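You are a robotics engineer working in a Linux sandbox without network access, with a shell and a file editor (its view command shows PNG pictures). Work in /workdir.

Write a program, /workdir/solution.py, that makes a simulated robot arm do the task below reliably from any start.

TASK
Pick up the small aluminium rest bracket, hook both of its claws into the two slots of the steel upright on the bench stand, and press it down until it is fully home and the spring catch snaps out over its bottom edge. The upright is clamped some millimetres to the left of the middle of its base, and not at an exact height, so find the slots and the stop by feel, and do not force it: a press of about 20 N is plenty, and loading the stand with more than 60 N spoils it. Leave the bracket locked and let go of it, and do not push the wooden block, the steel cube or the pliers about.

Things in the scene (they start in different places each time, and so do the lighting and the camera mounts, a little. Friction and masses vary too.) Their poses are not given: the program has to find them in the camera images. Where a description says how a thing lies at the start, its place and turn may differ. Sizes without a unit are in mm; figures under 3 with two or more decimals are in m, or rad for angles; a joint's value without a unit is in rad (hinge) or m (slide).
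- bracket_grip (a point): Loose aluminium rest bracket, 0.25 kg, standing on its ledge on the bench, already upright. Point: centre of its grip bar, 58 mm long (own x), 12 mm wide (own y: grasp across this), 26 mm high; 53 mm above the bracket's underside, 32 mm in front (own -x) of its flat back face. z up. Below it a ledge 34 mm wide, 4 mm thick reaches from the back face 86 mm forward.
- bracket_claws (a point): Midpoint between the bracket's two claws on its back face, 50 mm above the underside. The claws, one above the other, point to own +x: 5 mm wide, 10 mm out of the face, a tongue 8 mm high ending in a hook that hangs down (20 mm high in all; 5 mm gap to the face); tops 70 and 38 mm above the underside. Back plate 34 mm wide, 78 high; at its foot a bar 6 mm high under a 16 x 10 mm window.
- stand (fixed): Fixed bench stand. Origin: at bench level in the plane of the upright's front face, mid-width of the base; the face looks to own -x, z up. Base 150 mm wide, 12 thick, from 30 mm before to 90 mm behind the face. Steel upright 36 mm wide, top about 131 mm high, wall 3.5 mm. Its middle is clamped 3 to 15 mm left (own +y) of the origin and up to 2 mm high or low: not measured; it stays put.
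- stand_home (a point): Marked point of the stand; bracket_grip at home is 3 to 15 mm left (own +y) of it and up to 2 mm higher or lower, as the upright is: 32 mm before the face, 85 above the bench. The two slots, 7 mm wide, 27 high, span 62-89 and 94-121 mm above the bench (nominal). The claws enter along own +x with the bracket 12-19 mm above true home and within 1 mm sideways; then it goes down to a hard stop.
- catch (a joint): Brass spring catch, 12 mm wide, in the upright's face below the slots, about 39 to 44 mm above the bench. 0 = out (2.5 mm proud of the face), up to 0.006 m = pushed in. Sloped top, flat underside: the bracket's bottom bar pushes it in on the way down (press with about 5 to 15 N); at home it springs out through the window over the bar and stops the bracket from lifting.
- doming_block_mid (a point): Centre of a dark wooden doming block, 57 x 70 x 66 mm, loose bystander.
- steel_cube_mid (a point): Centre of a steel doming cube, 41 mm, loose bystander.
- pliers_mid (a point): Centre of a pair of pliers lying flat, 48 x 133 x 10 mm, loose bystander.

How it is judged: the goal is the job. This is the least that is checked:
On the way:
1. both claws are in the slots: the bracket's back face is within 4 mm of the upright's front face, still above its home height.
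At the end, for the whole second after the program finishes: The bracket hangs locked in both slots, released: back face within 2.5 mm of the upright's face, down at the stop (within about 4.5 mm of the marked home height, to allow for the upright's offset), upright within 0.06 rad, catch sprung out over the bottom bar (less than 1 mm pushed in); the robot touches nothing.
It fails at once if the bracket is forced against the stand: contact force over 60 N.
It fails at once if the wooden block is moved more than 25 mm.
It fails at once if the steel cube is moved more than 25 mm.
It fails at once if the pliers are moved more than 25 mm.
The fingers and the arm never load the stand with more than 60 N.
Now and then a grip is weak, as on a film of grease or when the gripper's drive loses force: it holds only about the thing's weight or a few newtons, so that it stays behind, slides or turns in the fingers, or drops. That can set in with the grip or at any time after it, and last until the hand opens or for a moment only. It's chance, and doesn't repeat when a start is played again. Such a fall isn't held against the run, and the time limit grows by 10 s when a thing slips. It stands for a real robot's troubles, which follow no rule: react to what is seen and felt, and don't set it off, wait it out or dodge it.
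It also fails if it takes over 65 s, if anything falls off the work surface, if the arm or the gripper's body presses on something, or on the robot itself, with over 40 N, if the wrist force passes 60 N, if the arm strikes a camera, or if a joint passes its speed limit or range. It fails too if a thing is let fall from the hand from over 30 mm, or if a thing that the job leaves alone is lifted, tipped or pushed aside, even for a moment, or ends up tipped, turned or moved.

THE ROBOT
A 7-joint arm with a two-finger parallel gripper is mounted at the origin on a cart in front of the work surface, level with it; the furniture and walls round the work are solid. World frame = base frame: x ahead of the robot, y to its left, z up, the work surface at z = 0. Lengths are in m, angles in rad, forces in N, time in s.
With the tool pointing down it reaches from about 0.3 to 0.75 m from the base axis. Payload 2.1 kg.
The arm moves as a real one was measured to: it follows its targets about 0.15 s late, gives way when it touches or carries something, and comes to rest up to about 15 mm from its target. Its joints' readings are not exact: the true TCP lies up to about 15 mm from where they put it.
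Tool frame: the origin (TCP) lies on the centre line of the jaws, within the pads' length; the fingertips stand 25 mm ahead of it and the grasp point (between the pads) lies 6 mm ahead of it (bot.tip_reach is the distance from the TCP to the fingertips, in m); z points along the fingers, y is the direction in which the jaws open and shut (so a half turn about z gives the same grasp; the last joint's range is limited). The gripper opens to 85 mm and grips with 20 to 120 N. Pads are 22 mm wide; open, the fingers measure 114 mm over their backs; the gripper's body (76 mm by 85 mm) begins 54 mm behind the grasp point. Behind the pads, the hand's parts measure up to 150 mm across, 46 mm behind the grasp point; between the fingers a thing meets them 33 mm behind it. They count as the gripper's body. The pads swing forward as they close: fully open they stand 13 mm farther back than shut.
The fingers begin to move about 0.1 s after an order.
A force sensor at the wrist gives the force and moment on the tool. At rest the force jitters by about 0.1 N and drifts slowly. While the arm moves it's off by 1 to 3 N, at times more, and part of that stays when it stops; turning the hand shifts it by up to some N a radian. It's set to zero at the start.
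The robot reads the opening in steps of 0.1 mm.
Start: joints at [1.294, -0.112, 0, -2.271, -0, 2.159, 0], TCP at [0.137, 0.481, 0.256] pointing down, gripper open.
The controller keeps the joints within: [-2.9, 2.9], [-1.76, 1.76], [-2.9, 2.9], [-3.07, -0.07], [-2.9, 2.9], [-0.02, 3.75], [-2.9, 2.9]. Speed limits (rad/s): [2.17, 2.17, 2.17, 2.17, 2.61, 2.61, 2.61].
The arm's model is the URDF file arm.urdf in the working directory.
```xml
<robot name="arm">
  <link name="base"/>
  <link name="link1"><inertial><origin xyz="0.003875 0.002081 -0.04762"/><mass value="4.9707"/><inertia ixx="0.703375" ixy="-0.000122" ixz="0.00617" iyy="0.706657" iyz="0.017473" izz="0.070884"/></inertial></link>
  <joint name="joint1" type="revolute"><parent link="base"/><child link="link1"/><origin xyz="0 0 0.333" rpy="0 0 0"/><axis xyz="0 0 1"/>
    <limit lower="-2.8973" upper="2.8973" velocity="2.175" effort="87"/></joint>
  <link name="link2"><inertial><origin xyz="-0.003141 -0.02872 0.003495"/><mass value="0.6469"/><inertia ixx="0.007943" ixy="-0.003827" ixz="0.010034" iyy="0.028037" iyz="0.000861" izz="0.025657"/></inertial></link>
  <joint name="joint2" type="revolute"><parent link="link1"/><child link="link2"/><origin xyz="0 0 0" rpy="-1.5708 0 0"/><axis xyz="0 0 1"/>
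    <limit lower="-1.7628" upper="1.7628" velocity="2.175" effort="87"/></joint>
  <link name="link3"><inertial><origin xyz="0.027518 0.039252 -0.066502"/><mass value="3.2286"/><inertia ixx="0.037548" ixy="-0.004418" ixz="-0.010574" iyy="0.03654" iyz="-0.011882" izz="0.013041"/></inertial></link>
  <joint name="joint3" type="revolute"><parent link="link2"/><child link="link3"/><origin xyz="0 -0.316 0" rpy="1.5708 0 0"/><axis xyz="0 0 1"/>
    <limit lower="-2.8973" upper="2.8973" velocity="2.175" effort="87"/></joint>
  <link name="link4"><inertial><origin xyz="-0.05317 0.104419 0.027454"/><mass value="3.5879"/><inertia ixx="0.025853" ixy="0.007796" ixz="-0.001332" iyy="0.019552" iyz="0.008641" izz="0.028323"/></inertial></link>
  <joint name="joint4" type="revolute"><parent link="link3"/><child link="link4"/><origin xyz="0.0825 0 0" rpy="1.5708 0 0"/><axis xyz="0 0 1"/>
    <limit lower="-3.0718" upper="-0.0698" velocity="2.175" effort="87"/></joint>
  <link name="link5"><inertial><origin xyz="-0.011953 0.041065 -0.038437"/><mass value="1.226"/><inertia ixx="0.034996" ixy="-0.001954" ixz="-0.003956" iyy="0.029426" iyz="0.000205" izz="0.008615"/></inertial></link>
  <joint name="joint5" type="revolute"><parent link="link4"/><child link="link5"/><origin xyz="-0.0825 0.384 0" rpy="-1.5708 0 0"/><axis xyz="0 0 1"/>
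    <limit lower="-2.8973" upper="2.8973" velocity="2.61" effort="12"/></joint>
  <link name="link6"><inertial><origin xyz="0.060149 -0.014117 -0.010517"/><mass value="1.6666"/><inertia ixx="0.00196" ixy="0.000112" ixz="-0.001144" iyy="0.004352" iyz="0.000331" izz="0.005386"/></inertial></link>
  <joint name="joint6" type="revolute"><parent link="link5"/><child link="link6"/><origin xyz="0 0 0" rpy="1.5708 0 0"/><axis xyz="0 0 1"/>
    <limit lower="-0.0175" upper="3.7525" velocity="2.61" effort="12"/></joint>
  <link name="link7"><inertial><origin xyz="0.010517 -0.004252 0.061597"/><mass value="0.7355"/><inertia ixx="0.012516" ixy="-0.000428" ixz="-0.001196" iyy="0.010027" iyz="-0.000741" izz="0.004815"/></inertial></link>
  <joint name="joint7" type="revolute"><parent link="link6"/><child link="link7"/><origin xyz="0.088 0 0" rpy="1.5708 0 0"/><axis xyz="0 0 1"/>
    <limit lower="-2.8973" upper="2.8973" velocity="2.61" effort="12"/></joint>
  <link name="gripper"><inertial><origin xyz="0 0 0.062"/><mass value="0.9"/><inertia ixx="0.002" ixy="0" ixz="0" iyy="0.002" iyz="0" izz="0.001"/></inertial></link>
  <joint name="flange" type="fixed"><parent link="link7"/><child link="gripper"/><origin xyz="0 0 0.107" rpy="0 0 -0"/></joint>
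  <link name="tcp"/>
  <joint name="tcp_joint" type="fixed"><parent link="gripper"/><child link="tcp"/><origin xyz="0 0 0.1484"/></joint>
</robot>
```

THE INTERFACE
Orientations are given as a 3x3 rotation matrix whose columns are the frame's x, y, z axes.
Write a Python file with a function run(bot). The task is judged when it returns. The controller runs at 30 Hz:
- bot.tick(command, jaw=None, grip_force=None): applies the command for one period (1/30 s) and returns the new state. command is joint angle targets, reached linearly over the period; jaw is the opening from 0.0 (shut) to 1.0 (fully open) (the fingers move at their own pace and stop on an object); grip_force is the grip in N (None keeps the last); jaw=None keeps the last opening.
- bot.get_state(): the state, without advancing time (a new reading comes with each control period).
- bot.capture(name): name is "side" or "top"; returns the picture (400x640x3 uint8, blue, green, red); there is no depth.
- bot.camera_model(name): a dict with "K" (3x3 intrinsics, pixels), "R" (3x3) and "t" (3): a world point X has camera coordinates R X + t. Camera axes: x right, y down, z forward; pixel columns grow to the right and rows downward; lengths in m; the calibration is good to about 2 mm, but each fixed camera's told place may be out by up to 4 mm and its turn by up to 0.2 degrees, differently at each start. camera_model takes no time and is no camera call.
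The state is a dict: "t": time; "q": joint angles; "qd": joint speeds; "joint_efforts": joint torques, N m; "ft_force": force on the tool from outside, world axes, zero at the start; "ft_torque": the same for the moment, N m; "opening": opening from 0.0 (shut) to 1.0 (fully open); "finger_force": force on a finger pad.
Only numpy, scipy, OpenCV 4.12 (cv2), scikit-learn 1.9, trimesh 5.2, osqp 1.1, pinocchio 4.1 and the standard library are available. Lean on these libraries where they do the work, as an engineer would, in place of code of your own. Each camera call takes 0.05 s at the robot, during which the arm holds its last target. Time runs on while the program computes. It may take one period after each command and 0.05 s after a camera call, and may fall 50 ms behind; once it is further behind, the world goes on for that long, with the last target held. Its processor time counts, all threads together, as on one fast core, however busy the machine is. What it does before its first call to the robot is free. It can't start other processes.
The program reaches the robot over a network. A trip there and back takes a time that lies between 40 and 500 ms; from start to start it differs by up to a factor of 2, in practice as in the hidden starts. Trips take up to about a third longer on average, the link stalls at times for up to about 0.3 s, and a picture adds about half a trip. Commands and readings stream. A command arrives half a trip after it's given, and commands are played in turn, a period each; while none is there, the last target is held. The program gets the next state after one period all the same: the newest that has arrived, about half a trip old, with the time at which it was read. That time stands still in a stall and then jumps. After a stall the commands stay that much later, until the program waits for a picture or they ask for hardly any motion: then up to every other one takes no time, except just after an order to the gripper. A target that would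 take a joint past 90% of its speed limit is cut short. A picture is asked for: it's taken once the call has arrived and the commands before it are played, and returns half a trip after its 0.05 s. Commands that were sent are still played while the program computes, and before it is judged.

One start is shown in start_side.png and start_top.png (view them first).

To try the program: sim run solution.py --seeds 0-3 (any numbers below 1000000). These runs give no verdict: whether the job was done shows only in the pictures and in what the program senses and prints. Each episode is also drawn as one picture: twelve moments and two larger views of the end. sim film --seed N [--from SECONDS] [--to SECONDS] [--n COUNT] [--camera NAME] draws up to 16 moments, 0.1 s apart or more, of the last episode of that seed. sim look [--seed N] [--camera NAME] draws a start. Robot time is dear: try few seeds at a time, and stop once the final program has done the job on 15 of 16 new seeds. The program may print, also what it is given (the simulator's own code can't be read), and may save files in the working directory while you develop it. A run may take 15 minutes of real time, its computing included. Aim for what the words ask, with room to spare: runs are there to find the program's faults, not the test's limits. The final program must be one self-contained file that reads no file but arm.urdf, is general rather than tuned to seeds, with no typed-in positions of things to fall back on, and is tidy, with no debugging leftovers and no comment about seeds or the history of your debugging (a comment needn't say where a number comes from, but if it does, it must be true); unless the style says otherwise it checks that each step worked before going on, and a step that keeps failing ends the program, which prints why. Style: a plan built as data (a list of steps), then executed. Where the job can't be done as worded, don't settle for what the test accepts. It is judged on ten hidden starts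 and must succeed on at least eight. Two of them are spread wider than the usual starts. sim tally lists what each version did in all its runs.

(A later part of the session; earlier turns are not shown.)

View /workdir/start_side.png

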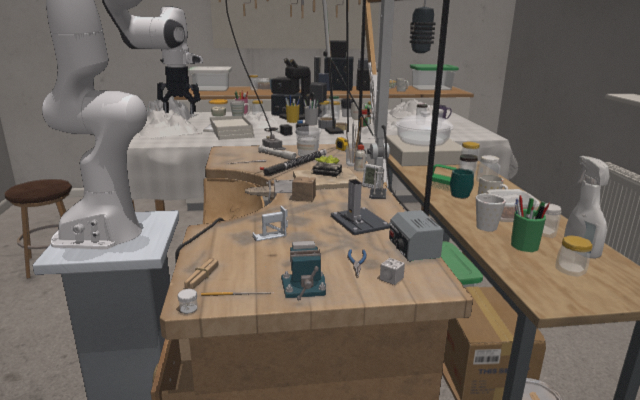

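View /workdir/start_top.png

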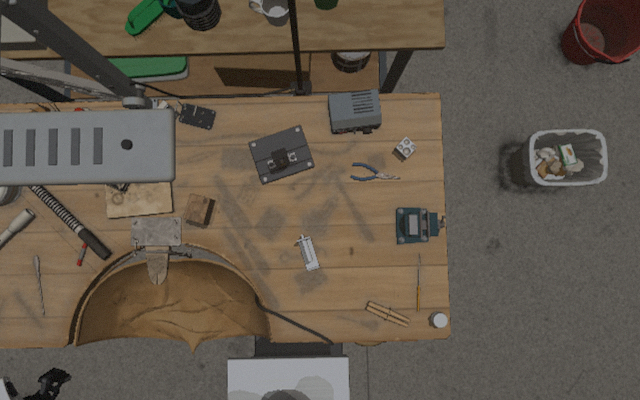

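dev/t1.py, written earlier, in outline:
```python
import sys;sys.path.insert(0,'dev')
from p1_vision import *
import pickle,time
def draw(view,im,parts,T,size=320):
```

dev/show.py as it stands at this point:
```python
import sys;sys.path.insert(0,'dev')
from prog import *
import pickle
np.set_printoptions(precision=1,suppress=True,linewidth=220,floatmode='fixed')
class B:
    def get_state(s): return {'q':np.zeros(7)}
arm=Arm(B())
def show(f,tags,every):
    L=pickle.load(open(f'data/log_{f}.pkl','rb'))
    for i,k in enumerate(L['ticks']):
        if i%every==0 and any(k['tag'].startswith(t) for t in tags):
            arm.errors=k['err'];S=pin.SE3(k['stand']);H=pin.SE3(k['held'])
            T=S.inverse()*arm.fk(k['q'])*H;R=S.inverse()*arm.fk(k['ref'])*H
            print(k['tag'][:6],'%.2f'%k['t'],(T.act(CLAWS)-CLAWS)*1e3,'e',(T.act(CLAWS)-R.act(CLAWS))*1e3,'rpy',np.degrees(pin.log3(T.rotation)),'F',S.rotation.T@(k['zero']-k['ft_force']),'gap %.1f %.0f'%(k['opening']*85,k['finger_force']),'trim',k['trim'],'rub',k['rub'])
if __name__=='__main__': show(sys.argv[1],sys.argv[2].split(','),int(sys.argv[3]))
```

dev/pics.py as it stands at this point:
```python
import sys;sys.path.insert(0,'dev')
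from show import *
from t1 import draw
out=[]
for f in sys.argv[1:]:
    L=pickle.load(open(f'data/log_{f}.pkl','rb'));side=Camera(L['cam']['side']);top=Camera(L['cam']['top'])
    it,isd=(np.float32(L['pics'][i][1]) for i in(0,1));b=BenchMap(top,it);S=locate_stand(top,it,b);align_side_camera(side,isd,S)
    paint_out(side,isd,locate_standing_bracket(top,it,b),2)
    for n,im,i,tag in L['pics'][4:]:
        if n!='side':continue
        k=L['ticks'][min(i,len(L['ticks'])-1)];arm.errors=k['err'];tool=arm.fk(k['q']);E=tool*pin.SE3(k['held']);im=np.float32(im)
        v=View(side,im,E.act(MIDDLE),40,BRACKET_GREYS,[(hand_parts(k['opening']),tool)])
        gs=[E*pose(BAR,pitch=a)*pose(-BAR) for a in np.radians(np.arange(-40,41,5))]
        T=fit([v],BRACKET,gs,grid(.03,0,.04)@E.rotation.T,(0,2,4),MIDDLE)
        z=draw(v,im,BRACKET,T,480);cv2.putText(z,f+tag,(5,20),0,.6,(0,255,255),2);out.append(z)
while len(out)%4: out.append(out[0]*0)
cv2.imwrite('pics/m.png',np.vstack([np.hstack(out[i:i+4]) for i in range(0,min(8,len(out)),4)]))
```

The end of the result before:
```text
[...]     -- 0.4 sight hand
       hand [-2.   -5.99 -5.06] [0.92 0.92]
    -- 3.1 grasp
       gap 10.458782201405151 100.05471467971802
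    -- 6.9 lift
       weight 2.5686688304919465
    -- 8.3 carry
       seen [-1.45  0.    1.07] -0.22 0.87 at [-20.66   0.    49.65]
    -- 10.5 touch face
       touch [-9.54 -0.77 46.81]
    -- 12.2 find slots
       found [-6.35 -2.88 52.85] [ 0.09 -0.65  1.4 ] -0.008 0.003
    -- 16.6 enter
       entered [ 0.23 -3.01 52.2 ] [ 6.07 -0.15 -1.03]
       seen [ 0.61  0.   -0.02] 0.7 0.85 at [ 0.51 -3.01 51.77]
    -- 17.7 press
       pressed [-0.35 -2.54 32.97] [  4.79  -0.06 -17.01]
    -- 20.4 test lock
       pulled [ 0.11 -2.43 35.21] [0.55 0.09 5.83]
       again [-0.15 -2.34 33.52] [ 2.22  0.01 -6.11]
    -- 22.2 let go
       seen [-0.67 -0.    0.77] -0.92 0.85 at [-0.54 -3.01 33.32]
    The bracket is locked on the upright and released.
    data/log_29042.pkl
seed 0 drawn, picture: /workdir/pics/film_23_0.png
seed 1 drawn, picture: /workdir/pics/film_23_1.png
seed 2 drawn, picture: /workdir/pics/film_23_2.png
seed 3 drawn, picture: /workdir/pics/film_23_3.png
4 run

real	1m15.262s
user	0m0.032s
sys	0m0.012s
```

```bash
cd /workdir; python3 dev/show.py 44863 grasp,lift,put 1 | cut -c1-135 | sed -n 103,122p; python3 dev/show.py 29042 touch,find,enter 4 ; cat > dev/hp.py <<'E'
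import sys;sys.path.insert(0,'dev')
from show import *
from t1 import draw
out=[]
for f in sys.argv[1:]:
    L=pickle.load(open(f'data/log_{f}.pkl','rb'));side=Camera(L['cam']['side']);top=Camera(L['cam']['top'])
    it,isd=(np.float32(L['pics'][i][1]) for i in(0,1));b=BenchMap(top,it);S=locate_stand(top,it,b);align_side_camera(side,isd,S)
    Bk=locate_standing_bracket(top,it,b);paint_out(side,isd,Bk,2);paint_out(top,it,Bk,2)
    k=L['ticks'][L['pics'][2][2]-1];arm.errors=k['err'];tool=arm.fk(k['q']);parts=hand_parts(k['opening'])
    ims=[np.float32(L['pics'][i][1]) for i in(2,3)]
    vs=[View(c,im,tool.act(np.array([0,0,-.05])),45,HAND_GREYS,[(WRIST,tool)]) for c,im in zip((top,side),ims)]
    T=fit(vs,parts,[tool],grid(.027,.027,.027,step=.003),(0,1,2))
    T6=fit(vs,parts,[T],grid(0,0,0),range(6));print(f,(T.translation-tool.translation)*1e3,(T6.translation-tool.translation)*1e3,np.degrees(pin.log3(T6.rotation@tool.rotation.T)))
    out.append(np.vstack([draw(v,im,parts,T,480) for v,im in zip(vs,ims)]))
cv2.imwrite('pics/m.png',np.hstack(out[:4]))
E
python3 dev/hp.py 13061 81551 44863 29042
```

View /workdir/pics/m.png

View /workdir/pics/film_23_2.png

```text
grasp 6.61 [-126.6 -250.4   -0.1] e [ 0.1 -0.1 -0.1] rpy [ 0.0  0.0 16.9] F [-0.0  0.1  0.2] gap 37.0 0 trim [-0.2  0.2  0.2 -0.0 -0.1 
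grasp 6.63 [-126.6 -250.4   -0.1] e [ 0.1 -0.1 -0.1] rpy [ 0.0  0.0 16.9] F [0.0 0.0 0.1] gap 33.3 0 trim [-0.2  0.2  0.2 -0.0 -0.1 -0.
grasp 6.67 [-126.5 -250.4   -0.1] e [ 0.1 -0.1 -0.1] rpy [ 0.0  0.0 16.9] F [ 0.0 -0.0  0.1] gap 27.1 0 trim [-0.2  0.2  0.2 -0.1 -0.1 
grasp 6.71 [-126.5 -250.4   -0.0] e [ 0.1 -0.1 -0.0] rpy [ 0.0  0.0 16.9] F [-0.1  0.0  0.1] gap 22.1 0 trim [-0.2  0.2  0.2 -0.1 -0.1 
grasp 6.74 [-126.5 -250.4   -0.0] e [ 0.2 -0.1 -0.0] rpy [ 0.0  0.0 16.9] F [-1.4  1.8 -1.2] gap 17.1 0 trim [-0.2  0.2  0.2 -0.1 -0.1 
grasp 6.78 [-126.3 -250.5    0.1] e [ 0.3 -0.2  0.1] rpy [-0.0 -0.0 16.9] F [ 0.1  0.4 -0.5] gap 12.1 3 trim [-0.2  0.2  0.2 -0.1 -0.1 
grasp 6.81 [-125.9 -250.5    0.7] e [ 0.7 -0.3  0.7] rpy [-0.0 -0.1 17.0] F [-1.1  0.1  1.2] gap 10.3 99 trim [-0.2  0.2  0.2 -0.1 -0.1
grasp 6.83 [-126.0 -250.5    0.8] e [ 0.7 -0.2  0.8] rpy [-0.0 -0.1 17.0] F [-0.9  0.0  1.9] gap 10.3 99 trim [-0.2  0.2  0.2 -0.1 -0.1
grasp 6.87 [-126.4 -250.5    0.5] e [ 0.3 -0.2  0.5] rpy [-0.0 -0.1 17.0] F [-0.8 -0.2  2.4] gap 10.3 99 trim [-0.2  0.2  0.2 -0.1 -0.1
grasp 6.91 [-126.6 -250.5    0.4] e [ 0.0 -0.2  0.4] rpy [-0.0 -0.1 17.0] F [-0.2 -0.2 -0.6] gap 10.3 100 trim [-0.2  0.2  0.2 -0.1 -0.
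lift 6.93 [-126.6 -250.5    0.4] e [ 0.1 -0.2  0.4] rpy [-0.0 -0.1 17.0] F [-0.4 -0.1 -0.6] gap 10.3 100 trim [-0.2  0.2  0.2 -0.1 -0.1
lift 6.97 [-126.6 -250.5    0.4] e [ 0.0 -0.2  0.4] rpy [-0.0 -0.1 17.0] F [-0.3  0.3 -0.2] gap 10.3 100 trim [-0.2  0.2  0.2 -0.1 -0.1
lift 7.01 [-126.6 -250.5    0.4] e [ 0.1 -0.2  0.4] rpy [-0.0 -0.1 17.0] F [-0.2  0.2 -1.5] gap 10.3 100 trim [-0.2  0.3  0.2 -0.1 -0.1
lift 7.04 [-126.7 -250.5    0.4] e [ 0.0 -0.2  0.4] rpy [-0.0 -0.1 17.0] F [ 0.7 -0.5 -0.2] gap 11.2 47 trim [-0.2  0.3  0.2 -0.1 -0.1 
put do 7.19 [-126.4 -250.5    0.8] e [0.3 0.0 0.4] rpy [-0.0 -0.1 17.0] F [-0.0 -0.1  2.4] gap 11.5 24 trim [-0.2  0.3  0.2 -0.1 -0.1 -
put do 7.22 [-126.2 -250.5    1.1] e [0.5 0.0 0.8] rpy [-0.0 -0.2 17.0] F [ 0.3 -0.1  2.3] gap 11.5 24 trim [-0.2  0.3  0.2 -0.1 -0.1 -
put do 7.25 [-126.0 -250.5    1.5] e [0.6 0.0 1.1] rpy [-0.0 -0.2 17.0] F [0.4 0.2 2.1] gap 11.5 24 trim [-0.2  0.3  0.2 -0.1 -0.1 -0.3
put do 7.29 [-125.9 -250.5    2.0] e [0.8 0.0 1.6] rpy [-0.0 -0.2 17.0] F [0.3 0.2 1.6] gap 11.5 23 trim [-0.2  0.3  0.2 -0.2 -0.1 -0.3
put do 7.32 [-125.8 -250.5    2.2] e [0.9 0.0 1.8] rpy [-0.0 -0.2 17.0] F [0.2 0.3 1.7] gap 11.5 23 trim [-0.2  0.3  0.2 -0.2 -0.1 -0.3
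put do 7.36 [-125.8 -250.5    2.2] e [0.9 0.0 1.8] rpy [-0.0 -0.2 17.0] F [ 0.1 -0.1  1.3] gap 11.5 23 trim [-0.2  0.4  0.2 -0.2 -0.1 -
touch  10.55 [-20.6  -0.0  49.2] e [-0.2  1.0  0.6] rpy [-0.0  0.0  0.2] F [0.2 0.2 2.4] gap 10.5 99 trim [ 0.4  0.2  0.7  0.2  0.1 -0.4 -0.0] rub [-1.0  1.0 -1.0  1.0  1.0  1.0  1.0]
touch  10.68 [-20.6  -0.1  49.0] e [-0.2  0.9  0.5] rpy [-0.0  0.0  0.1] F [0.1 0.2 2.6] gap 10.5 99 trim [ 0.3  0.3  0.6  0.2  0.1 -0.4 -0.0] rub [-1.0  1.0 -1.0  1.0  1.0  1.0  1.0]
touch  10.82 [-20.5  -0.1  49.0] e [-0.1  0.9  0.4] rpy [-0.0  0.0  0.1] F [-0.1 -0.1 -0.2] gap 10.5 99 trim [ 0.3  0.3  0.5  0.2  0.1 -0.4  0.0] rub [-1.0  1.0 -1.0 -0.6  1.0  1.0  0.9]
touch  10.95 [-20.9  -0.4  47.9] e [-0.4  0.7  0.6] rpy [-0.0  0.1  0.1] F [-0.1 -0.2  0.0] gap 10.5 99 trim [ 0.3  0.3  0.5  0.2  0.1 -0.4  0.0] rub [-1.0  1.0 -1.0  1.0  1.0 -1.0  1.0]
touch  11.08 [-20.0  -0.5  47.5] e [-0.7  0.6  0.2] rpy [-0.0  0.1  0.1] F [-0.1 -0.3  0.3] gap 10.5 99 trim [ 0.2  0.3  0.5  0.1  0.1 -0.4  0.0] rub [-1.0  1.0 -1.0  1.0  1.0 -1.0  1.0]
touch  11.22 [-17.5  -0.6  48.2] e [0.9 0.5 0.9] rpy [-0.0 -0.1  0.1] F [ 0.0 -0.1 -0.5] gap 10.5 99 trim [ 0.2  0.4  0.4  0.1  0.2 -0.4  0.0] rub [-1.0  1.0 -1.0  1.0  1.0 -1.0  1.0]
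touch  11.35 [-15.5  -0.6  48.3] e [0.3 0.5 1.0] rpy [-0.0 -0.2  0.0] F [-0.1 -0.4 -0.3] gap 10.5 99 trim [ 0.1  0.5  0.4  0.1  0.2 -0.4  0.0] rub [-1.0  1.0 -1.0  1.0  1.0 -1.0  0.8]
touch  11.48 [-14.6  -0.6  47.5] e [-0.7  0.5  0.2] rpy [-0.0 -0.1  0.0] F [ 0.4 -0.2  0.2] gap 10.5 99 trim [ 0.1  0.5  0.4  0.1  0.2 -0.5  0.0] rub [-1.0  1.0 -1.0  1.0  1.0 -1.0  0.5]
touch  11.62 [-13.1  -0.6  47.2] e [-0.0  0.5 -0.1] rpy [-0.0 -0.0  0.0] F [-0.1 -0.2  0.0] gap 10.5 99 trim [ 0.1  0.5  0.3  0.1  0.2 -0.5  0.0] rub [-1.0  1.0 -1.0  1.0  1.0 -1.0  0.1]
touch  11.75 [-10.8  -0.6  47.5] e [0.7 0.5 0.2] rpy [-0.0 -0.2  0.0] F [-0.2 -0.2  0.2] gap 10.5 99 trim [ 0.0  0.5  0.3  0.1  0.2 -0.5  0.0] rub [-1.0  1.0 -1.0  1.0  1.0 -1.0 -0.2]
touch  11.88 [-9.8 -0.7 47.4] e [-0.7  0.4  0.1] rpy [-0.0 -0.0  0.0] F [ 0.2 -0.2 -0.3] gap 10.5 99 trim [-0.0  0.5  0.3  0.1  0.2 -0.5  0.0] rub [-1.0  1.0 -1.0  1.0  1.0 -1.0 -0.5]
touch  12.02 [-9.8 -0.7 46.9] e [-1.5  0.4 -0.4] rpy [-0.0  0.2  0.0] F [ 1.5 -0.1 -0.2] gap 10.5 99 trim [-0.1  0.5  0.2  0.1  0.2 -0.5  0.0] rub [-1.0  1.0 -1.0  1.0  1.0 -0.8 -0.8]
touch  12.15 [-9.5 -0.8 46.8] e [-1.2  0.3 -0.5] rpy [-0.0  0.3  0.0] F [ 3.7 -0.2 -0.7] gap 10.5 99 trim [-0.1  0.5  0.2  0.1  0.2 -0.4  0.0] rub [-1.0  1.0 -1.0  1.0  1.0  1.0 -1.0]
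find s 12.28 [-9.5 -0.8 46.9] e [-0.9  0.1 -0.5] rpy [-0.0  0.3  0.0] F [ 4.2 -0.3 -0.3] gap 10.5 99 trim [-0.1  0.4  0.2  0.0  0.2 -0.4  0.0] rub [ 1.0  0.1 -1.0 -1.0  1.0  1.0  1.0]
find s 12.42 [-9.4 -0.8 46.9] e [-0.4 -0.6 -0.4] rpy [-0.0  0.3  0.0] F [ 5.0 -0.2 -0.1] gap 10.5 99 trim [-0.1  0.4  0.2 -0.0  0.2 -0.3  0.0] rub [ 1.0 -1.0 -1.0 -1.0  1.0  1.0  1.0]
find s 12.55 [-9.3 -0.7 46.9] e [-0.3 -1.3 -0.5] rpy [-0.0  0.3 -0.0] F [ 6.0  0.6 -0.7] gap 10.5 99 trim [-0.0  0.3  0.3 -0.1  0.2 -0.3  0.0] rub [ 1.0 -1.0 -1.0 -1.0  0.9  1.0  1.0]
find s 12.68 [-9.3 -0.2 46.7] e [-0.1 -1.7 -0.6] rpy [-0.0  0.3 -0.1] F [ 6.2  0.5 -0.4] gap 10.5 99 trim [ 0.1  0.3  0.4 -0.1  0.2 -0.2  0.0] rub [ 1.0 -1.0 -1.0 -1.0  0.8  1.0  1.0]
find s 12.82 [-9.3  0.8 46.4] e [-0.0 -1.4 -1.0] rpy [-0.0  0.2 -0.1] F [ 6.6  0.7 -0.3] gap 10.5 99 trim [ 0.3  0.2  0.5 -0.1  0.2 -0.2  0.0] rub [ 1.0 -1.0 -0.9 -1.0  0.7  1.0  1.0]
find s 12.95 [-9.3  2.0 46.1] e [ 0.1 -1.1 -1.3] rpy [-0.0  0.1 -0.1] F [ 6.2  0.6 -0.3] gap 10.5 99 trim [ 0.5  0.1  0.7 -0.1  0.2 -0.2  0.0] rub [ 1.0 -1.0 -0.9 -1.0  0.7  1.0  1.0]
find s 13.08 [-9.3  2.9 46.0] e [ 0.1 -0.9 -1.4] rpy [-0.0  0.1 -0.1] F [ 6.4  0.9 -0.1] gap 10.5 99 trim [ 0.6 -0.1  0.8 -0.0  0.2 -0.2  0.0] rub [ 1.0 -1.0 -0.9 -1.0  0.8  1.0  1.0]
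find s 13.22 [-9.3  3.8 46.0] e [ 0.1 -0.8 -1.4] rpy [-0.0  0.1 -0.1] F [ 6.4  0.9 -0.0] gap 10.5 99 trim [ 0.7 -0.2  0.8  0.1  0.2 -0.1  0.0] rub [ 1.0 -1.0 -0.9 -1.0  0.8  0.7  1.0]
find s 13.35 [-9.3  4.9 46.2] e [ 0.1 -0.6 -1.2] rpy [-0.0  0.1 -0.1] F [ 6.2  1.1 -0.3] gap 10.5 99 trim [ 0.7 -0.3  0.8  0.1  0.2 -0.1  0.0] rub [ 1.0 -1.0 -0.9 -0.9  0.9  0.1  1.0]
find s 13.48 [-9.3  5.9 46.5] e [ 0.1 -0.3 -1.0] rpy [-0.0  0.1 -0.1] F [5.8 0.9 0.1] gap 10.5 99 trim [ 0.8 -0.5  0.8  0.2  0.2 -0.1  0.0] rub [ 1.0 -1.0 -0.8  0.3  0.9 -1.0  1.0]
find s 13.62 [-9.3  6.9 46.6] e [ 0.0 -0.2 -0.8] rpy [-0.0  0.1 -0.1] F [6.5 1.2 0.3] gap 10.5 99 trim [ 0.8 -0.6  0.8  0.2  0.2 -0.1 -0.0] rub [ 1.0 -1.0 -0.8  1.0  1.0 -1.0  1.0]
find s 13.75 [-9.2  7.6 46.7] e [ 0.1 -0.3 -0.8] rpy [-0.0  0.1 -0.1] F [ 6.7  1.2 -0.2] gap 10.5 99 trim [ 0.8 -0.6  0.8  0.2  0.2 -0.1 -0.0] rub [ 1.0 -1.0 -0.8  1.0  1.0 -1.0  1.0]
find s 13.88 [-9.2  8.4 46.8] e [ 0.2 -0.3 -0.7] rpy [-0.0  0.0 -0.0] F [6.8 1.2 0.0] gap 10.5 99 trim [ 0.9 -0.7  0.8  0.3  0.2 -0.1 -0.0] rub [ 1.0 -1.0 -0.8  1.0  1.0 -1.0  1.0]
find s 14.02 [-9.2  9.2 46.9] e [ 0.2 -0.2 -0.6] rpy [-0.0  0.0 -0.0] F [ 6.7  0.9 -0.1] gap 10.5 99 trim [ 0.9 -0.8  0.8  0.3  0.2 -0.1 -0.0] rub [ 1.0 -1.0 -0.8  1.0  1.0 -1.0  1.0]
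find s 14.15 [-9.2 10.2 47.0] e [ 0.2  0.1 -0.7] rpy [-0.0  0.0 -0.0] F [6.6 1.0 0.1] gap 10.5 99 trim [ 0.9 -0.8  0.8  0.3  0.2 -0.1 -0.0] rub [ 1.0 -1.0 -0.8  1.0  1.0 -1.0  0.3]
find s 14.28 [-9.2 10.6 47.5] e [ 0.2  0.6 -1.0] rpy [-0.0  0.0  0.0] F [5.7 0.4 0.7] gap 10.5 99 trim [ 0.9 -0.9  0.8  0.4  0.2 -0.0 -0.0] rub [-0.1 -1.0 -0.8  1.0  1.0 -1.0 -1.0]
find s 14.42 [-9.2 10.8 48.0] e [ 0.0  0.7 -1.3] rpy [-0.0  0.0  0.0] F [ 5.6 -0.1  0.9] gap 10.5 99 trim [ 0.8 -1.0  0.7  0.4  0.2 -0.0 -0.0] rub [-1.0 -1.0 -0.8  1.0  1.0 -1.0 -1.0]
find s 14.55 [-9.3 10.8 48.7] e [-0.1  0.8 -1.4] rpy [-0.0  0.0  0.0] F [ 5.6 -0.1  1.0] gap 10.5 99 trim [ 0.7 -1.2  0.7  0.5  0.2 -0.0 -0.0] rub [-1.0 -1.0 -0.8  1.0  1.0 -1.0 -1.0]
find s 14.68 [-9.3 10.7 49.7] e [-0.1  1.1 -0.8] rpy [-0.0  0.0  0.0] F [ 5.8 -0.4  0.7] gap 10.5 99 trim [ 0.6 -1.3  0.6  0.6  0.2 -0.0 -0.0] rub [-1.0 -1.0 -0.8  1.0  1.0 -1.0 -1.0]
find s 14.82 [-9.2 10.7 50.1] e [-0.1  1.9 -0.4] rpy [-0.0  0.0  0.0] F [ 6.0 -0.5  1.0] gap 10.5 99 trim [ 0.5 -1.4  0.5  0.6  0.1 -0.0 -0.0] rub [-1.0 -0.4 -0.8  1.0  1.0 -1.0 -1.0]
find s 14.95 [-9.2 10.5 50.2] e [-0.0  2.5 -0.3] rpy [0.0 0.0 0.0] F [ 6.1 -1.2  0.6] gap 10.5 99 trim [ 0.3 -1.4  0.3  0.7  0.1 -0.0 -0.0] rub [-1.0  0.6 -0.9  1.0  1.0 -1.0 -1.0]
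find s 15.08 [-9.3 10.2 50.1] e [ 0.0  3.0 -0.4] rpy [0.0 0.0 0.0] F [ 6.6 -1.2 -0.1] gap 10.5 99 trim [-0.0 -1.4  0.0  0.7  0.1 -0.0 -0.0] rub [-1.0  1.0 -0.9  1.0 -0.2 -1.0 -1.0]
find s 15.22 [-9.3  8.9 50.1] e [ 0.1  2.5 -0.4] rpy [0.0 0.0 0.0] F [ 6.6 -1.4 -0.2] gap 10.5 99 trim [-0.3 -1.4 -0.2  0.7  0.1 -0.0 -0.0] rub [-1.0  1.0 -0.9  1.0 -1.0 -1.0 -1.0]
find s 15.35 [-9.3  7.3 50.1] e [ 0.1  1.7 -0.4] rpy [0.0 0.0 0.0] F [ 6.3 -1.5  0.0] gap 10.5 99 trim [-0.5 -1.4 -0.4  0.7  0.1 -0.0 -0.0] rub [-1.0  0.7 -1.0  1.0 -1.0 -1.0 -1.0]
find s 15.48 [-9.3  5.9 50.1] e [ 0.1  1.1 -0.4] rpy [0.0 0.0 0.0] F [ 6.1 -1.3 -0.1] gap 10.5 99 trim [-0.7 -1.4 -0.5  0.7  0.1 -0.0 -0.0] rub [-1.0  0.9 -1.0  1.0 -1.0 -1.0 -1.0]
find s 15.62 [-9.3  4.8 50.1] e [ 0.0  0.8 -0.4] rpy [ 0.0  0.0 -0.0] F [ 5.9 -1.5 -0.1] gap 10.5 99 trim [-0.7 -1.4 -0.6  0.7  0.1 -0.0 -0.0] rub [-1.0  1.0 -1.0  1.0 -1.0 -1.0 -1.0]
find s 15.75 [-9.4  3.8 50.1] e [-0.0  0.6 -0.4] rpy [ 0.0  0.0 -0.0] F [ 5.9 -1.3 -0.1] gap 10.5 99 trim [-0.8 -1.4 -0.6  0.7  0.1  0.0 -0.0] rub [-1.0  1.0 -1.0  1.0 -1.0 -1.0 -1.0]
find s 15.88 [-9.3  2.8 50.1] e [-0.0  0.4 -0.4] rpy [ 0.0  0.0 -0.0] F [ 6.0 -1.3 -0.1] gap 10.5 99 trim [-0.8 -1.4 -0.7  0.7  0.1  0.0 -0.0] rub [-1.0  1.0 -1.0  1.0 -1.0 -1.0 -1.0]
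find s 16.02 [-9.3  2.0 50.1] e [ 0.0  0.4 -0.4] rpy [ 0.0  0.0 -0.0] F [ 6.1 -1.0 -0.1] gap 10.5 99 trim [-0.9 -1.4 -0.7  0.7  0.1  0.0 -0.0] rub [-1.0  1.0 -1.0  1.0 -1.0 -1.0 -1.0]
find s 16.15 [-9.3  1.1 50.1] e [-0.0  0.3 -0.4] rpy [0.0 0.0 0.0] F [ 6.0 -1.3 -0.0] gap 10.5 99 trim [-0.9 -1.4 -0.7  0.7  0.1  0.0 -0.0] rub [-1.0  1.0 -1.0  1.0 -1.0 -1.0 -1.0]
find s 16.28 [-9.3  0.2 50.1] e [ 0.0  0.2 -0.4] rpy [0.0 0.0 0.0] F [ 5.8 -1.1 -0.4] gap 10.5 99 trim [-0.9 -1.4 -0.7  0.7  0.0  0.0 -0.0] rub [-1.0  1.0 -1.0  1.0 -1.0 -1.0 -1.0]
find s 16.42 [-9.3 -0.8 50.1] e [-0.0  0.0 -0.4] rpy [0.0 0.0 0.0] F [ 6.0 -1.1 -0.2] gap 10.5 99 trim [-0.9 -1.4 -0.7  0.7  0.0  0.0 -0.0] rub [-1.0  1.0 -1.0  1.0 -1.0 -1.0 -1.0]
find s 16.55 [-8.8 -1.8 50.6] e [ 0.5 -0.2  0.1] rpy [ 0.0 -0.0 -0.0] F [ 0.6 -0.3  1.3] gap 10.5 99 trim [-0.9 -1.4 -0.7  0.7  0.0  0.0 -0.0] rub [-1.0  1.0 -1.0  1.0 -1.0 -1.0 -1.0]
enter 16.68 [-5.9 -3.4 52.7] e [ 2.5 -1.0  2.2] rpy [-0.0 -0.3 -0.1] F [ 0.5 -1.6  0.7] gap 10.5 99 trim [-0.9 -1.3 -0.7  0.7  0.0  0.0 -0.0] rub [-0.6  1.0 -1.0  1.0 -0.9 -1.0 -1.0]
enter 16.82 [-4.5 -3.3 52.8] e [-0.2  0.1  2.3] rpy [-0.0 -0.4  0.0] F [ 0.2 -1.3  0.9] gap 10.5 98 trim [-0.9 -1.1 -0.7  0.6  0.0 -0.0 -0.0] rub [ 1.0  1.0 -1.0  1.0 -0.6 -1.0 -0.3]
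enter 16.95 [-2.5 -3.2 52.8] e [ 0.2 -0.3  2.3] rpy [-0.0 -0.5  0.1] F [ 0.4 -0.9  0.7] gap 10.5 98 trim [-0.9 -0.9 -0.7  0.6  0.0 -0.1 -0.0] rub [ 1.0  1.0 -1.0  1.0 -0.4 -1.0  1.0]
enter 17.08 [-0.4 -3.1 52.8] e [ 0.4 -0.3  2.3] rpy [-0.0 -0.5  0.1] F [ 1.2 -0.5 -0.8] gap 10.5 99 trim [-0.9 -0.7 -0.7  0.6  0.0 -0.2 -0.0] rub [ 1.0  1.0 -1.0  1.0 -0.0 -1.0  1.0]
enter 17.22 [-0.3 -3.1 52.7] e [-1.6 -0.1  2.2] rpy [-0.0 -0.2  0.1] F [ 1.2 -0.1 -0.4] gap 10.5 99 trim [-0.9 -0.6 -0.7  0.5  0.0 -0.2 -0.0] rub [ 1.0  1.0 -1.0  1.0  0.3 -1.0  1.0]
enter 17.35 [-0.0 -3.0 52.4] e [-1.5 -0.0  1.9] rpy [-0.0  0.0  0.1] F [ 3.4  0.0 -0.9] gap 10.5 99 trim [-0.9 -0.4 -0.7  0.4  0.0 -0.2 -0.0] rub [ 1.0  1.0 -1.0  1.0  0.6 -1.0  1.0]
enter 17.48 [ 0.2 -3.0 52.2] e [-1.5  0.0  1.7] rpy [-0.0  0.1  0.1] F [ 5.6 -0.1 -1.1] gap 10.5 99 trim [-0.9 -0.2 -0.7  0.3  0.1 -0.2 -0.0] rub [ 1.0  1.0 -1.0  1.0  0.9  1.0  1.0]
13061 [-0.04 -1.30 -4.71] [-0.98 -0.64 -5.79] [1.19 1.60 0.22]
81551 [-6.40  2.54 -3.02] [-7.71  2.96 -4.29] [0.58 2.00 0.83]
44863 [-1.35 -0.61 -4.55] [-2.14  0.19 -5.29] [1.67 1.43 0.53]
29042 [-2.00 -5.99 -5.06] [-3.01 -5.37 -7.17] [-0.06  1.59  1.19]
```

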